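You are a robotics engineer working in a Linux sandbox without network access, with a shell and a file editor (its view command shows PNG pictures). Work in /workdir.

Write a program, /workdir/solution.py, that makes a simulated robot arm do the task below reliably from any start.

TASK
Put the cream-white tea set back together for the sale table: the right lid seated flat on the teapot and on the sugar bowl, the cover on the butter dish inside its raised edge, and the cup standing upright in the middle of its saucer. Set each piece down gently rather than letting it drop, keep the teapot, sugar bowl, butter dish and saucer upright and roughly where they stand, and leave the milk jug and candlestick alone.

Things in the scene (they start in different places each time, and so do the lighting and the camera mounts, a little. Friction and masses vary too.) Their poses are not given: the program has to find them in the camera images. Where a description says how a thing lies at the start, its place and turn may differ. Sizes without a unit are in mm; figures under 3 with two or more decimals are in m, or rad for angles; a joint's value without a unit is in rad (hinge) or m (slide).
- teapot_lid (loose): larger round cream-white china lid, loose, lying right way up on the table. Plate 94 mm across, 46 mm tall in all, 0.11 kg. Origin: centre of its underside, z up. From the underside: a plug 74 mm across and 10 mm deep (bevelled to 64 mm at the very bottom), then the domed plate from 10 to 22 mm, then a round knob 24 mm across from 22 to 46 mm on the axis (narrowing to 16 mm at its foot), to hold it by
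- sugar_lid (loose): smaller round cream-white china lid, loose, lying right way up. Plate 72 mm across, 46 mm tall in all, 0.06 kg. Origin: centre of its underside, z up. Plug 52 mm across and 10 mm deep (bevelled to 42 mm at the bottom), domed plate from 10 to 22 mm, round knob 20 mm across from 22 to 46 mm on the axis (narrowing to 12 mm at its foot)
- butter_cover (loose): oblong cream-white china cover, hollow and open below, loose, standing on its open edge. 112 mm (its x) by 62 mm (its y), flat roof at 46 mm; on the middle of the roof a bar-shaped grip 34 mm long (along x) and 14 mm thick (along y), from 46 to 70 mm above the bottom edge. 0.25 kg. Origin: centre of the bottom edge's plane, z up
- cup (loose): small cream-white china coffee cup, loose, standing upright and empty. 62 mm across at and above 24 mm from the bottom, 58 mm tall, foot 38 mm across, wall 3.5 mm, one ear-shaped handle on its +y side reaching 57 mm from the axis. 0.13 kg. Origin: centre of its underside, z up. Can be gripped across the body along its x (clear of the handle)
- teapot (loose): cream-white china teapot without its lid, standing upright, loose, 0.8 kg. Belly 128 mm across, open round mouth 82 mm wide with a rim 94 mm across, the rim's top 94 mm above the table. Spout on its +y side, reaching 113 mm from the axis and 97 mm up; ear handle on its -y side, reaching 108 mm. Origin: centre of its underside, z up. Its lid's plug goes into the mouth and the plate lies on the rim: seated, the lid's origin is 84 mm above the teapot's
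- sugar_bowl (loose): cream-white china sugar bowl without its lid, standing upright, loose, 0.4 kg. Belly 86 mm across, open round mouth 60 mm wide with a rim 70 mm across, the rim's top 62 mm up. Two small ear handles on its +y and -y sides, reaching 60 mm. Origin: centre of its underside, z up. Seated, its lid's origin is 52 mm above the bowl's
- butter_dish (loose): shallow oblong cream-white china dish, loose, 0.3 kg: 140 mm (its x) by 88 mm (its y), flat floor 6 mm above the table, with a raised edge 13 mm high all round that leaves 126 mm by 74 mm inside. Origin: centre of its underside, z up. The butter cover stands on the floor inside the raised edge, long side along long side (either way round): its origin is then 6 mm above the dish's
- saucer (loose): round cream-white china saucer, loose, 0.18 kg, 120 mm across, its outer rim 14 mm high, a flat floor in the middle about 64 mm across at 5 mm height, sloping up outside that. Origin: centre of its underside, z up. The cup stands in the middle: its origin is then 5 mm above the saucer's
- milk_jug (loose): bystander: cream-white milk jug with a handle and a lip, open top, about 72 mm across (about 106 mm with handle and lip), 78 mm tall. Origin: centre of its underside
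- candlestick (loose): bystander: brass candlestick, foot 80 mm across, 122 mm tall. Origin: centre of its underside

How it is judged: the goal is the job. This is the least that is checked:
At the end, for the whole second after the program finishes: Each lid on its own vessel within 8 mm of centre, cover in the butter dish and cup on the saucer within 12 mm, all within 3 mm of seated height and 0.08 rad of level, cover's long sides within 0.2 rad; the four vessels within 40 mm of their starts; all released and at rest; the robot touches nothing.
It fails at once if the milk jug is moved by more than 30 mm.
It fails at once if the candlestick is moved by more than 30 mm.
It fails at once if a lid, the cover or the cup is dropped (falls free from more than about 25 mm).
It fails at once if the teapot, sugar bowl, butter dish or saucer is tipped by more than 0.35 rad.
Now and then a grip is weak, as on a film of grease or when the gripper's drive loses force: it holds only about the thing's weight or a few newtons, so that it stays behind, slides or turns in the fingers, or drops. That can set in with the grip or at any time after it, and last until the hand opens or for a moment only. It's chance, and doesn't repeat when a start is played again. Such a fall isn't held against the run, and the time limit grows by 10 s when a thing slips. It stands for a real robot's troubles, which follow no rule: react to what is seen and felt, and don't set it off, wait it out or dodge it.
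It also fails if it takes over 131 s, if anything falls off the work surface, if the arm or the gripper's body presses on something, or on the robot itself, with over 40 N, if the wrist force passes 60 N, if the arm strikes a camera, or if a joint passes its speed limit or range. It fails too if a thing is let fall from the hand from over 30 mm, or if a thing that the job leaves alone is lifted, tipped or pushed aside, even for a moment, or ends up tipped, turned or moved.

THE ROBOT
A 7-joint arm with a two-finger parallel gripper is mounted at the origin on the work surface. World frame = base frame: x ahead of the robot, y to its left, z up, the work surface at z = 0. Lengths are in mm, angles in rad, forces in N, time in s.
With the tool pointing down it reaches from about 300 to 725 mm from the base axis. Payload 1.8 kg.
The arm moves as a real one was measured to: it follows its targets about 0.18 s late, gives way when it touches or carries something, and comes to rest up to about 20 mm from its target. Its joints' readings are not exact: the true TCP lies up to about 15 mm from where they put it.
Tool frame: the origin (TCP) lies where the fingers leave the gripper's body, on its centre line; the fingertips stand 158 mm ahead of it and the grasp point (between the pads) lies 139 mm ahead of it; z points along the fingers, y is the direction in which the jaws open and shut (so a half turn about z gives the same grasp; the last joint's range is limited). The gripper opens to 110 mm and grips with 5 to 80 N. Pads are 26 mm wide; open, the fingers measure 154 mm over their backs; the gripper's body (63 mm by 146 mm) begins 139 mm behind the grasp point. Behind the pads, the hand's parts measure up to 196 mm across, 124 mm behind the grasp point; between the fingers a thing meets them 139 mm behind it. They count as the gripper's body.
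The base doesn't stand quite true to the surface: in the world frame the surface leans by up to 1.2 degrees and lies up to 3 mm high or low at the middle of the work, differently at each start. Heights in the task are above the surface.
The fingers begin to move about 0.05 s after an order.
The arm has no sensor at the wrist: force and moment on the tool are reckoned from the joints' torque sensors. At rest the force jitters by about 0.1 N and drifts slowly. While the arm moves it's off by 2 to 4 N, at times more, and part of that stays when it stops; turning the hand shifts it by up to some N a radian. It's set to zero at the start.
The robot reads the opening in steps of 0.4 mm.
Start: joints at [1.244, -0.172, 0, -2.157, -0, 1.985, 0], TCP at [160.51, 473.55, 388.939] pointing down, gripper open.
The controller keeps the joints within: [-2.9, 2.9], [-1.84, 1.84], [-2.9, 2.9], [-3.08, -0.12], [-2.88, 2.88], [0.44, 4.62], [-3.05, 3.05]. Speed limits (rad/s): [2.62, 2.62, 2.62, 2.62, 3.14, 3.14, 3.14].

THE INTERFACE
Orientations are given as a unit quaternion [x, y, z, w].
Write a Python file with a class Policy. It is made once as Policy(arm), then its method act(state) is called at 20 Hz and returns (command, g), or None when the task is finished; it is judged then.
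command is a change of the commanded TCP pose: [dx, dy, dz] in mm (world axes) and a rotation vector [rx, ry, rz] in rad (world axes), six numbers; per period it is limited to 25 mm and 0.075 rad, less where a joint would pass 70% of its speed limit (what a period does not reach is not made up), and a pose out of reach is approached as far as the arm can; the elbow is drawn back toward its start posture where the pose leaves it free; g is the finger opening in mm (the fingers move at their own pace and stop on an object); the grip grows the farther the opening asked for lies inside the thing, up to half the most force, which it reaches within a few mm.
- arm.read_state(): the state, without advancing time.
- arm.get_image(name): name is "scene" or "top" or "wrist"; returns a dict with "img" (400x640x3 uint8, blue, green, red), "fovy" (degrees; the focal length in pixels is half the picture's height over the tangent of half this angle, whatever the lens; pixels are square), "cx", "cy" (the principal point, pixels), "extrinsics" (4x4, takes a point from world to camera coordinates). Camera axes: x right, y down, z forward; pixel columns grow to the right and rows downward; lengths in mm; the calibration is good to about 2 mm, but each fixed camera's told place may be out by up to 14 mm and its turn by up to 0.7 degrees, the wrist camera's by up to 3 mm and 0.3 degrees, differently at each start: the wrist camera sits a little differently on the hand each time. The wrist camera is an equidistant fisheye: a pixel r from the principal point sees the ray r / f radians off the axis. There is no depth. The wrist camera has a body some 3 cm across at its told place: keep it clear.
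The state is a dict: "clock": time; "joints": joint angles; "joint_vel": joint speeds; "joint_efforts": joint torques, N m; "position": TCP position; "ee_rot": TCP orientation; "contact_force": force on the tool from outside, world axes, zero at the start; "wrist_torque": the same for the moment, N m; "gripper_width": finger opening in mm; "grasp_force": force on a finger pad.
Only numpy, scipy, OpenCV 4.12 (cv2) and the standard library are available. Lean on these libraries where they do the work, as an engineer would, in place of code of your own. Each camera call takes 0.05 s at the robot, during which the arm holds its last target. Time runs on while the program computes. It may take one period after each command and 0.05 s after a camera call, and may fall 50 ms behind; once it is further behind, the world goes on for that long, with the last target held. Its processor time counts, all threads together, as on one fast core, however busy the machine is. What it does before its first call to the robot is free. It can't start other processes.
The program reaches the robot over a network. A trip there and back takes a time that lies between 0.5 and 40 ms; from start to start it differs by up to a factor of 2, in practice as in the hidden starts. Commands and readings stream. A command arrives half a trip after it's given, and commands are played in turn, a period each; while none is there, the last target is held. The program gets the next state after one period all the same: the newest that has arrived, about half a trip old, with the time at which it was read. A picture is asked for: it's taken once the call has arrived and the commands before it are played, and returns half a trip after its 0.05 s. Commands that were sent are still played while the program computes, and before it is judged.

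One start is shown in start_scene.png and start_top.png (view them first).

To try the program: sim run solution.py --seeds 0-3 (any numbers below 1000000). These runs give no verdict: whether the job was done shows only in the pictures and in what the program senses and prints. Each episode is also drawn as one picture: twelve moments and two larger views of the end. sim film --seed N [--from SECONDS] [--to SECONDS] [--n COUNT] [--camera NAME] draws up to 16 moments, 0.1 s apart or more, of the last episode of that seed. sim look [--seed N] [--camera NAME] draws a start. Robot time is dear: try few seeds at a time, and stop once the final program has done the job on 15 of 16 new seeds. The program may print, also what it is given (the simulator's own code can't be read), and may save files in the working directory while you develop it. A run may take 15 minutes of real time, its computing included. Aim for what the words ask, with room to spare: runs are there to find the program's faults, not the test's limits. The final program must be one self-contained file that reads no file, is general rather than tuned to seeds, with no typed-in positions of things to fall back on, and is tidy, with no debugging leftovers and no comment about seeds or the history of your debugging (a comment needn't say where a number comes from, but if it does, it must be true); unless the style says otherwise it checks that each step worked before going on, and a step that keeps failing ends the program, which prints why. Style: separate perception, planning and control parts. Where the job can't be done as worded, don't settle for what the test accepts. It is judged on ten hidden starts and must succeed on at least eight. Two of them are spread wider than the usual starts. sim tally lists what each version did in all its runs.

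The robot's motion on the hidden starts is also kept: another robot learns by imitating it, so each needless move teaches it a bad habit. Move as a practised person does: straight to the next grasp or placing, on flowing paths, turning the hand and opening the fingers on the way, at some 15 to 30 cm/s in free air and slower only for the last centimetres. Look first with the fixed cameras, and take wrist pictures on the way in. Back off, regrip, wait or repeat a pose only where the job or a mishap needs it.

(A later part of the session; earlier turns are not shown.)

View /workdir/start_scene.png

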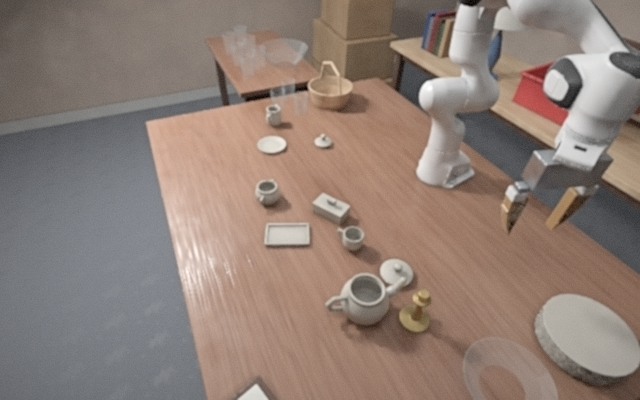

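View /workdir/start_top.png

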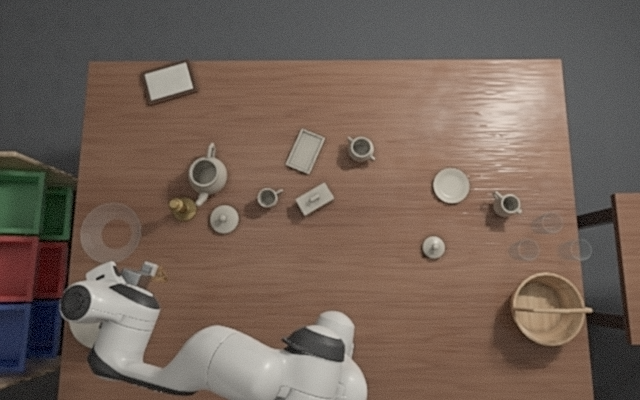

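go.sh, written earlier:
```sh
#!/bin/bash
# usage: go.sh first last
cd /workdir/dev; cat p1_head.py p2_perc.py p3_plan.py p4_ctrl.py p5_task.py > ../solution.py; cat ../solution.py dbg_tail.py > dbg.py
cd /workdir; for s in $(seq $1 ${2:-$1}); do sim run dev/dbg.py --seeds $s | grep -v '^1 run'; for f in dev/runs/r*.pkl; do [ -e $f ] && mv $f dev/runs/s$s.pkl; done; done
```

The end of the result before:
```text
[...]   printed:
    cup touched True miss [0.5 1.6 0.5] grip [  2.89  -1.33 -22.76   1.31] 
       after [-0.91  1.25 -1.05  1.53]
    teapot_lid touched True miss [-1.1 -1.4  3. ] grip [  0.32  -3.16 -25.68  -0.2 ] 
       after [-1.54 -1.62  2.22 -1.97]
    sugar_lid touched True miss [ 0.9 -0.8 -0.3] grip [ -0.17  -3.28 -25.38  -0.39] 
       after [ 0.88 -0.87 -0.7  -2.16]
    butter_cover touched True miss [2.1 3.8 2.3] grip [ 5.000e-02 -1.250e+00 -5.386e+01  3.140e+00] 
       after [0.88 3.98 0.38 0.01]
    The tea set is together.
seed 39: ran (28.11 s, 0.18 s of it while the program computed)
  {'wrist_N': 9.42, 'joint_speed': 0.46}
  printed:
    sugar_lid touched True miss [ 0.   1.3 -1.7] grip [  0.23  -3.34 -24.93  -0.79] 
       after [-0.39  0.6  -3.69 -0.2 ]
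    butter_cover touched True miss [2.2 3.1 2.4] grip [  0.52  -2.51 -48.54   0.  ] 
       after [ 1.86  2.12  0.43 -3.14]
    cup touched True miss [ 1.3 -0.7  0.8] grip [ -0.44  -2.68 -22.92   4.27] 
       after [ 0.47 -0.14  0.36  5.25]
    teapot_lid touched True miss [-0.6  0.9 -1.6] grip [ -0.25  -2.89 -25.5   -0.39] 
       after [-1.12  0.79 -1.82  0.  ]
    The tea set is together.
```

```bash
cd /workdir/dev && cat go.sh && cat p1_head.py p2_perc.py
```

```bash
cd /workdir/dev && cat p3_plan.py p4_ctrl.py
```

```bash
cd /workdir/dev && cat p5_task.py dbg_tail.py t_top.py; ls runs
```

```text
#!/bin/bash
# usage: go.sh first last
cd /workdir/dev; cat p1_head.py p2_perc.py p3_plan.py p4_ctrl.py p5_task.py > ../solution.py; cat ../solution.py dbg_tail.py > dbg.py
cd /workdir; for s in $(seq $1 ${2:-$1}); do sim run dev/dbg.py --seeds $s | grep -v '^1 run'; for f in dev/runs/r*.pkl; do [ -e $f ] && mv $f dev/runs/s$s.pkl; done; done
"""Put a tea set back together: two lids, a butter cover and a cup.

Perception finds every piece in the top camera and then refines the ones being handled by
fitting their edges in wrist pictures. Planning picks the order, the hand's turns and arched
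paths that clear the other pieces. Control streams these paths to the soft, lagging arm.
Lengths are in mm, angles in rad, times in s.
"""
import copy
import itertools
from collections import Counter, deque
from dataclasses import dataclass, field
from functools import cached_property

import cv2
import numpy as np
from scipy import ndimage
from scipy.interpolate import BPoly
from scipy.optimize import least_squares, linear_sum_assignment
from scipy.spatial.transform import Rotation

cv2.setNumThreads(1)

UP = np.array([0.0, 0.0, 1.0])


class Failure(Exception):
    """The job can't go on; the message says why."""


def wrap(angle, period=2 * np.pi):
    return (angle + period / 2) % period - period / 2


def turn(yaw):
    c, s = np.cos(yaw), np.sin(yaw)
    return np.array([[c, -s, 0], [s, c, 0], [0, 0, 1.0]])


def place(points, pose):
    """Body points to world points, for an upright pose (x, y, z, yaw)."""
    return points @ turn(pose[3]).T + pose[:3]


def variances(*spreads):
    return np.diag(np.square(spreads, dtype=float))


def smoothstep(u):
    u = np.clip(u, 0, 1)
    return u * u * (3 - 2 * u)


# ======================================================================================
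# The things and the hand
# ======================================================================================

def ring(radius, z, count=48):
    a = np.linspace(0, 2 * np.pi, count, endpoint=False)
    return np.c_[radius * np.cos(a), radius * np.sin(a), np.full(count, z)]


def lathe(*profile):
    return np.vstack([ring(radius, z, 32) for radius, z in profile])


def block(half_x, half_y, bottom, top):
    return np.array(list(itertools.product((-half_x, half_x), (-half_y, half_y), (bottom, top))), float)


def round_edge(radius, z, side=1):
    """Points of a circular edge and the directions from its bright side to its dark side."""
    return ring(radius, z), side * ring(1, 0)


def oblong_edge(half_x, half_y, z):
    points, across = [], []
    for sign in (-1, 1):
        for u in np.linspace(-0.9, 0.9, 14):
            points += [(u * half_x, sign * half_y, z), (sign * half_x, u * half_y, z)]
            across += [(0, sign, 0), (sign, 0, 0)]
    return np.array(points), np.array(across, float)


def rim_edges(outer, inner, z):
    return tuple(np.vstack(pair) for pair in zip(round_edge(outer, z), round_edge(inner, z, -1)))


@dataclass
class Shape:
    body: np.ndarray            # points whose convex hull gives the outline
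    posts: list                 # upright cylinders (x, y, radius, height) that enclose the thing
    edges: tuple = None         # crisp edges of its top face, for fine measurement
    ears: list = field(default_factory=list)    # points on handles and spouts
    hollow: bool = False
    oblong: bool = False
    flat: bool = False          # its fine edges are also its border against the wood

    @property
    def height(self):
        return max(post[3] for post in self.posts)


def oblong_posts(half_x, half_y, height):
    corners = [(sx * (half_x - 10), sy * (half_y - 10), 14, height) for sx in (-1, 1) for sy in (-1, 1)]
    return corners + [(x, 0, half_y + 2, height) for x in np.linspace(-1, 1, 3) * (half_x - half_y)]


SHAPES = {
    "teapot_lid": Shape(lathe((37, 0), (47, 10), (47, 13), (12, 22)),
                        [(0, 0, 47, 20), (0, 0, 12, 46)], round_edge(47, 13)),
    "sugar_lid": Shape(lathe((26, 0), (36, 10), (36, 13), (10, 22)),
                       [(0, 0, 36, 20), (0, 0, 10, 46)], round_edge(36, 13)),
    "butter_cover": Shape(block(56, 31, 0, 46), oblong_posts(56, 31, 46) + [(0, 0, 18, 70)],
                          oblong_edge(56, 31, 46), oblong=True),
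    "cup": Shape(lathe((19, 0), (28, 12), (31, 24), (31, 58)), [(0, 0, 31, 58), (0, 46, 11, 54)],
                 rim_edges(31, 27.5, 58), [(0, 40, 48), (0, 45, 46), (0, 50, 43)], hollow=True),
    "teapot": Shape(lathe((40, 0), (57, 18), (64, 42), (60, 62), (47, 94)),
                    [(0, 0, 64, 75), (0, 0, 50, 94)] + [(0, y, 15, 97) for y in (-98, -74, 74, 98)],
                    rim_edges(47, 41, 94), [(0, y, 75) for y in (-100, -90, -80, 80, 90, 100)], hollow=True),
    "sugar_bowl": Shape(lathe((28, 0), (39, 12), (43, 28), (41, 42), (35, 62)),
                        [(0, 0, 43, 62), (0, 50, 10, 56), (0, -50, 10, 56)],
                        rim_edges(35, 30, 62), [(0, y, 46) for y in (-56, -51, 51, 56)], hollow=True),
    "butter_dish": Shape(block(70, 44, 0, 13), oblong_posts(70, 44, 13), oblong_edge(70, 44, 13),
                         oblong=True, flat=True),
    "saucer": Shape(lathe((34, 0), (60, 11), (60, 14)), [(0, 0, 60, 14)], round_edge(60, 14), flat=True),
    "milk_jug": Shape(lathe((28, 0), (36, 13), (36, 35), (29, 78)), [(0, 0, 62, 80)], hollow=True),
    "candlestick": Shape(lathe((40, 0), (40, 6)), [(0, 0, 42, 25), (0, 0, 28, 122)]),
}


@dataclass
class Job:
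    piece: str
    vessel: str
    seat: float         # height of the seated piece's origin above the vessel's
    sink: float         # how far it goes down past the vessel's top to get there
    tips: float         # height of the fingertips above the piece's origin when gripping
    width: float        # thickness between the pads
    opening: float      # finger opening for coming and going
    play: float         # offset from the vessel's centre up to which it counts as in place


JOBS = [
    Job("teapot_lid", "teapot", 84, 10, 26, 24, 50, 6.5),
    Job("sugar_lid", "sugar_bowl", 52, 10, 26, 20, 46, 6.5),
    Job("butter_cover", "butter_dish", 6, 7, 51, 14, 42, 10.0),
    Job("cup", "saucer", 5, 9, 24, 62, 86, 9.0),
]

# The hand frame has its origin between the fingertips, x toward the wrist camera and z up the fingers.
FINGER_LENGTH = 158.0
TOOL_FROM_HAND = np.array([[1, 0, 0, 0], [0, -1, 0, 0], [0, 0, -1, FINGER_LENGTH], [0, 0, 0, 1.0]])
FINGER = [(0, 12, 3), (25, 13, 11), (53, 15, 20), (90, 17, 30), (130, 18, 36)]  # height, half width, thickness
HAND_ROW = 295      # the gripper's body fills the wrist picture below this row


def finger_corners(opening, side):
    return np.array([(x, side * (opening / 2 + y), z) for z, half_width, thickness in FINGER
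                     for x in (-half_width, half_width) for y in (0, thickness)])


def finger_posts(opening):
    """Cylinders (x, y, radius, bottom) that enclose the fingers."""
    return np.array([(x, side * (opening + thickness) / 2, thickness / 2 + 4, bottom)
                     for (bottom, _, _), (_, half_width, thickness) in zip(FINGER, FINGER[1:])
                     for side in (-1, 1) for x in (-0.55 * half_width, 0.55 * half_width)])


def hand_pose(state):
    tool = np.eye(4)
    tool[:3, :3] = Rotation.from_quat(state["ee_rot"]).as_matrix()
    tool[:3, 3] = state["position"]
    return tool @ TOOL_FROM_HAND


def transform(frame, points):
    return points @ frame[:3, :3].T + frame[:3, 3]


def transform_pose(frame, pose):
    """An upright pose seen from another, nearly upright frame."""
    return np.r_[transform(frame, pose[:3]), pose[3] + np.arctan2(frame[1, 0], frame[0, 0])]


# ======================================================================================
# Perception
# ======================================================================================

HANDLE_YAWS = np.arange(0, 2 * np.pi, np.pi / 36)


class View:
    """One picture with its camera model."""

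    def __init__(self, shot, fisheye=False, speed=0.0):
        self.image = shot["img"].astype(np.float32)
        self.fisheye = fisheye
        self.smear = speed / 200        # allowance for motion blur, in pixels
        self.focal = self.image.shape[0] / 2 / np.tan(np.radians(shot["fovy"]) / 2)
        self.centre = np.array([shot["cx"], shot["cy"]])
        self.extrinsics = np.asarray(shot["extrinsics"], float)
        self.pose = np.linalg.inv(self.extrinsics)
        self.clear = np.zeros(self.image.shape[:2], np.uint8)
        self.clear[4:HAND_ROW if fisheye else -4, 4:-4] = 1

    @cached_property
    def china(self):
        """1 on china and 0 on wood: less red than the wood nearby, which glare isn't, and pale, which shade isn't."""
        image = cv2.GaussianBlur(self.image, (0, 0), 0.6)
        blue, green, red = cv2.split(image)
        redness = red - green - 0.4 * (green - blue)
        small = cv2.resize(redness, None, fx=0.25, fy=0.25, interpolation=cv2.INTER_AREA)
        window = np.ones((43, 43) if self.fisheye else (13, 13))
        wood = cv2.resize(cv2.blur(cv2.morphologyEx(small, cv2.MORPH_CLOSE, window), (5, 5)), redness.shape[::-1])
        not_red = ((wood - redness) / np.maximum(wood - 2, 6) - 0.3) / 0.35
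        tints = tint(image)
        wood_tint = float(np.percentile(tints[100:280:4, 150:490:4], 60))
        pale = (0.95 - tints / wood_tint) / 0.4
        return np.clip(np.minimum(not_red, pale), 0, 1)

    def in_frame(self, frame):
        """The same picture, for points given in a frame that moves with the camera."""
        other = copy.copy(self)
        other.extrinsics = self.extrinsics @ frame
        other.pose = np.linalg.inv(other.extrinsics)
        other.smear = 0.0
        return other

    def to_camera(self, points):
        return transform(self.extrinsics, points)

    def project(self, points):
        p = self.to_camera(points)
        if not self.fisheye:
            return self.centre + self.focal * p[..., :2] / p[..., 2:]
        off_axis = np.hypot(p[..., :1], p[..., 1:2]) + 1e-9
        return self.centre + self.focal * np.arctan2(off_axis, p[..., 2:]) * p[..., :2] / off_axis

    def on_plane(self, pixel, z):
        """Where a fixed camera's ray through a pixel meets the height z."""
        ray = self.pose[:3, :3] @ np.r_[(pixel - self.centre) / self.focal, 1]
        return self.pose[:3, 3] + ray * (z - self.pose[2, 3]) / ray[2]

    def scale(self, point):
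        """Pixels per mm at a world point."""
        return self.focal / np.linalg.norm(point - self.pose[:3, 3])

    def hide(self, points, margin=5):
        """Leave out the part of the picture that a convex body covers."""
        hull = cv2.convexHull(np.round(self.project(points)).astype(np.int32))
        cv2.fillConvexPoly(self.clear, hull, 0)
        cv2.polylines(self.clear, [hull], True, 0, 2 * margin)

    def shows(self, pixels):
        return sample(self.clear, pixels, cv2.INTER_NEAREST) > 0

    def outline(self, shape, pose, count=64):
        """Body points on the silhouette, their pixels and the outward normals there."""
        p = self.to_camera(place(shape.body, pose))
        flat = (p[:, :2] / np.maximum(p[:, 2:], 1)).astype(np.float32)
        hull = cv2.convexHull(flat, returnPoints=False)[:, 0]
        loop = np.r_[hull, hull[0]]
        along = np.r_[0, np.cumsum(np.linalg.norm(np.diff(flat[loop], axis=0), axis=1))]
        at = (np.arange(count) + 0.5) / count * along[-1]
        points = np.column_stack([np.interp(at, along, axis) for axis in shape.body[loop].T])
        pixels = self.project(place(points, pose))
        tangents = np.roll(pixels, -1, 0) - np.roll(pixels, 1, 0)
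        return points, pixels, normals_of(tangents, pixels - pixels.mean(0))

    def edges(self, shape, pose):
        """The same for the crisp edges of the top face."""
        points, across = shape.edges
        pixels = self.project(place(points, pose))
        tangents = self.project(place(points + np.cross(UP, across), pose)) - pixels
        return points, pixels, normals_of(tangents, self.project(place(points + across, pose)) - pixels)


def normals_of(tangents, outward):
    normals = tangents[:, ::-1] * (1, -1) / (np.linalg.norm(tangents, axis=1, keepdims=True) + 1e-9)
    return normals * np.sign(np.sum(normals * outward, axis=1, keepdims=True))


def sample(image, pixels, interpolation=cv2.INTER_LINEAR):
    grid = pixels.astype(np.float32).reshape(len(pixels), -1, 2)
    return cv2.remap(image, grid, None, interpolation).reshape(pixels.shape[:-1] + image.shape[2:])


def tint(bgr):
    """Redness relative to brightness: about 0.12 on the wood and 0.02 on china."""
    return (bgr[..., 2] - bgr[..., 1]) / (bgr[..., 2] + bgr[..., 1] + 10)


def shift_grid(reach, step):
    ticks = np.arange(-np.ceil(reach / step), np.ceil(reach / step) + 1) * step
    return np.stack(np.meshgrid(ticks, ticks), -1).reshape(-1, 2)


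def best_shift(view, mask, pixels, normals, shifts, gap):
    """The shift that best lays an outline on a mask's border, and the contrast across it there."""
    moved = pixels[:, None] + shifts
    step = gap * normals[:, None]
    shown = view.shows(moved)
    contrast = (sample(mask, moved - step) - sample(mask, moved + step)) * shown
    scores = contrast.sum(0) / np.maximum(shown.sum(0), 0.5 * len(pixels))
    return shifts[scores.argmax()], scores.max()


def brass_mask(view):
    blue, green, red = cv2.split(cv2.GaussianBlur(view.image, (0, 0), 1.0))
    return np.clip(((green - blue - 0.65 * (red - green)) / (green + 10) - 0.05) / 0.06, 0, 1)


def blob_centres(view, mask, least_radius):
    """Centres, in pixels, of the mask's blobs that lie in the arm's working area."""
    depth = cv2.GaussianBlur(cv2.distanceTransform((mask > 0.5).astype(np.uint8), cv2.DIST_L2, 5), (0, 0), 2.5)
    peaks = (depth == cv2.dilate(depth, np.ones((15, 15)))) & (depth > 2)
    centres = []
    for row, column in sorted(zip(*np.nonzero(peaks)), key=lambda at: -depth[at]):
        pixel = np.array([column, row], float)
        point = view.on_plane(pixel, 30)
        in_reach = point[0] > 150 and 250 < np.hypot(*point[:2]) < 850
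        apart = all(np.linalg.norm(pixel - other) > 45 * view.scale(point) for other in centres)
        if in_reach and apart and depth[row, column] > least_radius * view.scale(point):
            centres.append(pixel)
    return centres


def match_blob(view, mask, shape, pixel):
    """How well a shape's outline fits the blob at a pixel, and its pose if it does."""
    height = shape.body[:, 2].mean()
    best_score, best_pose = -np.inf, None
    for yaw in np.arange(0, np.pi, np.pi / 20) if shape.oblong else [0.0]:
        pose = np.r_[view.on_plane(pixel, height)[:2], 0, yaw]
        _, pixels, normals = view.outline(shape, pose, 40)
        shift, score = best_shift(view, mask, pixels, normals, shift_grid(3.5, 1 if shape.oblong else 0.5), 1.2)
        if score > best_score:
            best_score, best_pose = score, np.r_[view.on_plane(pixel + shift, height)[:2], 0, yaw]
< truncated lines 342-374 >
...]).max(), 30))
        blob_scores -= [0.25 * abs(hollow - SHAPES[name].hollow) for name in names]
    layout = {}
    for blob, kind in zip(*linear_sum_assignment(scores, maximize=True)):
        name, shape, (score, pose) = names[kind], SHAPES[names[kind]], matches[blob][kind]
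        if score < 0.15:
            raise Failure(f"nothing looks like the {name}")
        layout[name] = fit_pose(view, shape, pose, variances(5, 5, 0.1, 0.14), (3, 2), fine=False).pose
        if shape.ears:
            layout[name][3] = HANDLE_YAWS[handle_scores(view, shape, layout[name]).argmax()]
    brass = brass_mask(view)
    feet = [match_blob(view, brass, SHAPES["candlestick"], pixel) for pixel in blob_centres(view, brass, 12)]
    if not feet:
        raise Failure("the candlestick is not in sight")
    layout["candlestick"] = max(feet, key=lambda match: match[0])[1]
    return layout


@dataclass
class Fit:
    pose: np.ndarray
    covariance: np.ndarray
    seen: float         # share of the edge that is in view
    agreement: float    # share of that which lies on an edge in the picture

    @property
    def good(self):
        return self.seen > 0.25 and self.agreement > 0.5


def edge_offsets(view, pixels, normals, reach, light_weight, on_wood):
    """Distance along each normal to the best china edge nearby, and whether there is one."""
    steps = np.arange(-reach - 2, reach + 2.1, 0.5)
    along = normals[:, ::-1] * (1, -1)
    lines = pixels[:, None] + steps[:, None] * normals[:, None]
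    colour = sum(sample(view.image, lines + k * along[:, None]) for k in (-1, 0, 1)) / 3
    light = (colour[..., 0] + 3) ** 2.2         # blur shifts an edge unless it is measured in linear light
    signal = (1 - light_weight) * tint(colour) / 0.1 - light_weight * light / light.mean(1, keepdims=True)
    slope = 2 * ndimage.gaussian_filter1d(signal, 1.4 + 0.7 * view.smear, axis=1, order=1, mode="nearest")
    peaks = np.zeros_like(slope)
    middle = slope[:, 4:-4]
    peaks[:, 4:-4] = middle * ((middle >= slope[:, 3:-5]) & (middle > slope[:, 5:-3]))
    if on_wood:
        redness = tint(colour)
        rise = ndimage.shift(redness, (0, -6), order=0, mode="nearest") - ndimage.shift(redness, (0, 6), order=0, mode="nearest")
        peaks *= np.clip((rise - 0.012) / 0.03, 0, 1)
    index = np.clip((peaks * np.exp(-0.5 * (steps / reach) ** 2)).argmax(1), 1, len(steps) - 2)
    rows = np.arange(len(pixels))
    before, at, after = (slope[rows, index + k] for k in (-1, 0, 1))
    offsets = steps[index] + 0.25 * (before - after) / np.minimum(before - 2 * at + after, -1e-6)
    return offsets, peaks[rows, index] > 0.04


def fit_pose(view, shape, prior, covariance, reaches, fine=True, start=None):
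    """Pull a shape's outline, or its fine edges, onto the picture's edges, given a prior pose."""
    pose = np.array(prior if start is None else start, float)
    whiten = np.linalg.cholesky(np.linalg.inv(covariance)).T
    for reach in reaches:
        points, pixels, normals = view.edges(shape, pose) if fine else view.outline(shape, pose)
        offsets, found = edge_offsets(view, pixels, normals, reach, 0.8 if fine else 0.15, shape.flat)
        shown = view.shows(pixels)
        used = shown & found
        if used.sum() < 8:
            return Fit(pose, covariance, shown.mean(), 0.0)
        weight = np.sqrt(40 / len(points))     # neighbouring edge points don't err independently
        points, normals, targets = points[used], normals[used], (pixels + offsets[:, None] * normals)[used]

        def misses(trial):
            return np.sum((view.project(place(points, trial)) - targets) * normals, axis=1)

        def residuals(trial):
            miss = misses(trial)
            return np.r_[weight * miss / np.hypot(1, miss / (0.5 * reach)), whiten @ (trial - prior)]

        solution = least_squares(lambda change: residuals(pose + change), np.zeros(4), method="lm",
                                 x_scale=(1, 1, 1, 0.02), ftol=1e-3)
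        pose = pose + solution.x
    agrees = used.copy()
    agrees[used] = np.abs(misses(pose)) < 1.2 + 0.5 * view.smear
    agreement = agrees[shown].mean()
    if fine and shape.oblong:
        # Two or three sides also fit a wrong place, so each must agree, unless its wall is in view:
        # that may be lit just like the top, and leave no edge.
        points, across = shape.edges
        camera = (view.pose[:3, 3] - pose[:3]) @ turn(pose[3])
        wall_hidden = np.sum((camera - points) * across, axis=1) < 0
        sides = [shown & wall_hidden & (across @ direction > 0.5) for direction in ring(1, 0, 4)]
        agreement = min([agreement] + [agrees[side].mean() + 0.4 for side in sides if side.sum() >= 5])
    blur = variances(1, 1, 2, 0.004) * view.smear ** 2
    return Fit(pose, np.linalg.inv(solution.jac.T @ solution.jac) + blur, shown.mean(), agreement)


def locate(view, shape, prior, covariance):
    """Find a shape in a wrist picture near a prior pose: first by its outline, then by its fine edges."""
    _, pixels, normals = view.outline(shape, prior, 48)
    spread = np.sqrt(covariance[0, 0] + covariance[1, 1])
    start = prior
    if spread > 7:
        reach = 2.2 * spread * view.scale(prior[:3])
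        shift, _ = best_shift(view, view.china, pixels, normals, shift_grid(reach, 3), 4)
        per_mm = (view.project(prior[:3] + np.eye(3)[:2]) - view.project(prior[:3])).T
        start = prior + np.r_[np.linalg.solve(per_mm, shift), 0, 0]
        start = fit_pose(view, shape, prior, covariance, (8, 4), fine=False, start=start).pose
    return fit_pose(view, shape, prior, covariance, (3, 2) if spread < 2.5 else (6, 3, 2), start=start)


def search(view, shape, centre, reach, height):
    """Likely poses of an upright piece within reach of a point, best first, from its fine edges alone."""
    step = 2.0
    points, across = shape.edges
    half = int(np.linalg.norm(points[:, :2], axis=1).max() / step) + 2
    ticks = np.arange(-reach - half * step, reach + half * step, step)
    grid = np.stack(np.meshgrid(centre[0] + ticks, centre[1] + ticks, [height + points[0, 2]]), -1)[:, :, 0]
    pixels = view.project(grid)
    light = cv2.GaussianBlur(np.log(sample(view.image, pixels)[..., 0] + 10), (0, 0), 1.0)
    slopes = np.array(np.gradient(light)[::-1])
    slopes *= view.shows(pixels) / np.hypot(np.hypot(*slopes), 0.03)
    found = []
    for yaw in np.arange(0, np.pi, np.pi / 30) if shape.oblong else [0.0]:
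        kernels = np.zeros((2, 2 * half + 1, 2 * half + 1), np.float32)
        columns, rows = np.round(points @ turn(yaw).T / step).astype(int)[:, :2].T + half
        kernels[:, rows, columns] = -(across @ turn(yaw).T)[:, :2].T / len(points)
        scores = sum(cv2.filter2D(slope, -1, kernel) for slope, kernel in zip(slopes, kernels))
        for _ in range(3):
            _, score, _, (column, row) = cv2.minMaxLoc(scores)
            found.append((score, np.r_[grid[row, column, :2], height, yaw]))
            cv2.circle(scores, (column, row), 6, -1.0, -1)
    return [pose for _, pose in sorted(found, key=lambda entry: -entry[0])]


def right_way_up(view, shape, pose):
    """Whether what lies inside a piece's fine edges is as it should be: a hollow, or a plain top with a grip."""
    points = shape.edges[0]
    middle = points.mean(0)
    if abs(hollowness(view, place(middle, pose), np.abs(points[:, 1]).max()) - shape.hollow) > 0.8:
        return False
    if shape.hollow:
        return True
    slopes = np.hypot(*np.gradient(cv2.GaussianBlur(np.log(view.image[..., 0] + 10), (0, 0), 0.8)))
    grip = lathe(*itertools.product((4, 8, 12), (shape.height - 20, shape.height - 4)))
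    top = middle + np.vstack([(points - middle) * part for part in np.linspace(0.6, 0.88, 6)])
    on_grip, on_top = (sample(slopes, view.project(place(where, pose))) for where in (grip, top))
    return np.percentile(on_grip, 85) > max(0.02, 1.3 * np.percentile(on_top, 85))


@dataclass
class Sighting:
    pose: np.ndarray
    covariance: np.ndarray
    camera: np.ndarray      # pose of the wrist camera that made it


class World:
    """Where the things are, in the frame that the arm's own readings define.

    The joint readings are off, so a thing seems to shift as the hand travels. Most of that is a
    small turn between the hand and its direction of travel, the skew, which is learnt from
    successive sightings; the rest is covered by trusting the latest, nearest pictures most.
    """

    def __init__(self, layout):
        self.layout = layout        # poses as the top camera tells them
        self.sightings = {}
        self.anchors = {}           # name: (place in the layout, wrist camera's place minus that)
        self.skew = np.zeros(3)     # rotation vector, in axes that turn with the arm about its base
        self.skew_covariance = variances(0.02, 0.02, 0.01)

    def correction(self, point):
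        """What to add to a point of the top camera's layout, interpolated from the things seen by both."""
        if not self.anchors:
            return np.zeros(3)
        places, offsets = map(np.array, zip(*self.anchors.values()))
        kernel = lambda a, b: 1 + (a[:, :2] - places[:, :2].mean(0)) @ (b[:, :2] - places[:, :2].mean(0)).T / 700 ** 2
        weights = np.linalg.solve(kernel(places, places) + 0.01 * np.eye(len(places)), offsets)
        return (kernel(point[None], places) @ weights)[0]

    def shift_per_skew(self, sighting, camera_place):
        middle = camera_place + sighting.camera[:3, 3]
        axes = turn(np.arctan2(middle[1], middle[0]))
        return np.cross(axes.T, camera_place - sighting.camera[:3, 3]).T

    def pose(self, name, camera_place=None):
        """Best pose of a thing, as it will seem with the wrist camera at a given place."""
        if name not in self.sightings:
            return self.layout[name] + np.r_[self.correction(self.layout[name][:3]), 0]
        sighting = self.sightings[name]
        if camera_place is None:
            return sighting.pose.copy()
        return sighting.pose + np.r_[self.shift_per_skew(sighting, camera_place) @ self.skew, 0]

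    def covariance(self, name, camera):
        if name not in self.sightings:
            return variances(10, 10, 8, 0.06) if self.anchors else variances(17, 17, 11, 0.06)
        sighting = self.sightings[name]
        travel = np.linalg.norm(camera[:3, 3] - sighting.camera[:3, 3])
        swing = np.linalg.norm(camera[:3, 0] - sighting.camera[:3, 0])
        drift = 0.6 + 0.015 * travel + 2.5 * swing
        return sighting.covariance + variances(drift, drift, drift, 0.003 * drift)

    def observe(self, name, view):
        """Take in a wrist picture of a thing; tells whether it was recognised."""
        shape, prior = SHAPES[name], self.pose(name, view.pose[:3, 3])
        last = self.sightings.get(name)
        in_view = view.shows(view.project(place(shape.edges[0], prior))).mean()
        aside = np.linalg.norm(prior[:2] - view.pose[:2, 3]) / (view.pose[2, 3] - prior[2])
        if in_view < (0.25 if last else 0.4) or aside > 0.85:
            return False
        covariance = self.covariance(name, view.pose)
        fit = locate(view, shape, prior, covariance)
        if last and fit.agreement < 0.7 and in_view > 0.5:      # the last sighting may be wrong or out of date
            afresh = locate(view, shape, prior, covariance + variances(8, 8, 4, 0.06))
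            if afresh.agreement > fit.agreement + 0.2:
                fit, last = afresh, None
        if not fit.good:
            return False
        if last and fit.seen > 0.5:
            self.learn_skew(last, view, fit.pose - prior, last.covariance + fit.covariance + 0.3 * covariance)
        if name == "cup":
            scores = handle_scores(view, shape, fit.pose)
            fit.pose[3] = HANDLE_YAWS[scores.argmax()] if scores.max() > 0.45 else prior[3]
        self.sightings[name] = Sighting(fit.pose, fit.covariance, view.pose)
        if name in self.layout:
            self.anchors[name] = (self.layout[name][:3], (fit.pose - self.layout[name])[:3])
        return True

    def learn_skew(self, last, view, surprise, noise):
        lever = self.shift_per_skew(last, view.pose[:3, 3])
        gain = self.skew_covariance @ lever.T @ np.linalg.inv(lever @ self.skew_covariance @ lever.T + noise[:3, :3])
        self.skew += gain @ surprise[:3]
        self.skew_covariance += variances(0.001, 0.001, 0.001) - gain @ lever @ self.skew_covariance

    def doubt(self, name):
        """A thing may have been knocked."""
        if name in self.sightings:
            self.sightings[name].covariance = variances(9, 9, 4, 0.1)

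    def refind(self, job, view, centre, reach):
        """Look for a piece that has got away, on the table or on a vessel; tells whether it stands there."""
        shape, table = SHAPES[job.piece], self.table_height(centre)
        others = {name: self.pose(name) for name in SHAPES if name != job.piece}
        perches = [name for name, pose in others.items() if (SHAPES[name].flat or name == job.vessel)
                   and np.linalg.norm(pose[:2] - centre[:2]) < reach + 60]
        for name, pose in others.items():
            if name not in perches:
                view.hide(place(SHAPES[name].body, pose), 1)
        bare_table = copy.deepcopy(view)
        for name in perches:
            bare_table.hide(place(SHAPES[name].body, others[name]), 1)
        places = [(bare_table, centre, reach, table)]
        places += [(view, others[name], 70, others[name][2] + SHAPES[name].height - 5) for name in perches]
        fits = [fit_pose(picture, shape, pose, variances(4, 4, 6, 0.08), (5, 3, 2))
                for picture, *where in places for pose in search(picture, shape, *where)[:5]]
        fits = [fit for fit in fits if fit.seen > 0.5 and fit.agreement > 0.65 and right_way_up(view, shape, fit.pose)]
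        if fits:
            best = max(fits, key=lambda fit: fit.agreement + 0.3 * fit.seen)
            self.moved(job.piece, best.pose, best.covariance + variances(3, 3, 3, 0.03), view.pose)
        for name, pose in others.items():
            if np.linalg.norm(pose[:2] - centre[:2]) < 150:
                self.doubt(name)
        return bool(fits)

    def table_height(self, point):
        return self.correction(point[:3])[2]

    def moved(self, name, pose, covariance, camera):
        """A piece is no longer where the top camera saw it."""
        self.layout.pop(name, None)
        self.sightings[name] = Sighting(pose, covariance, camera)

    def posts(self, without=()):
        """Cylinders (x, y, radius, top) that enclose the things."""
        rows = []
        for name, shape in SHAPES.items():
            if name not in without:
                posts = np.array(shape.posts, float)
                tops = place(posts[:, [0, 1, 3]], self.pose(name))
                rows.append(np.c_[tops[:, :2], posts[:, 2], tops[:, 2]])
        return np.vstack(rows)
```

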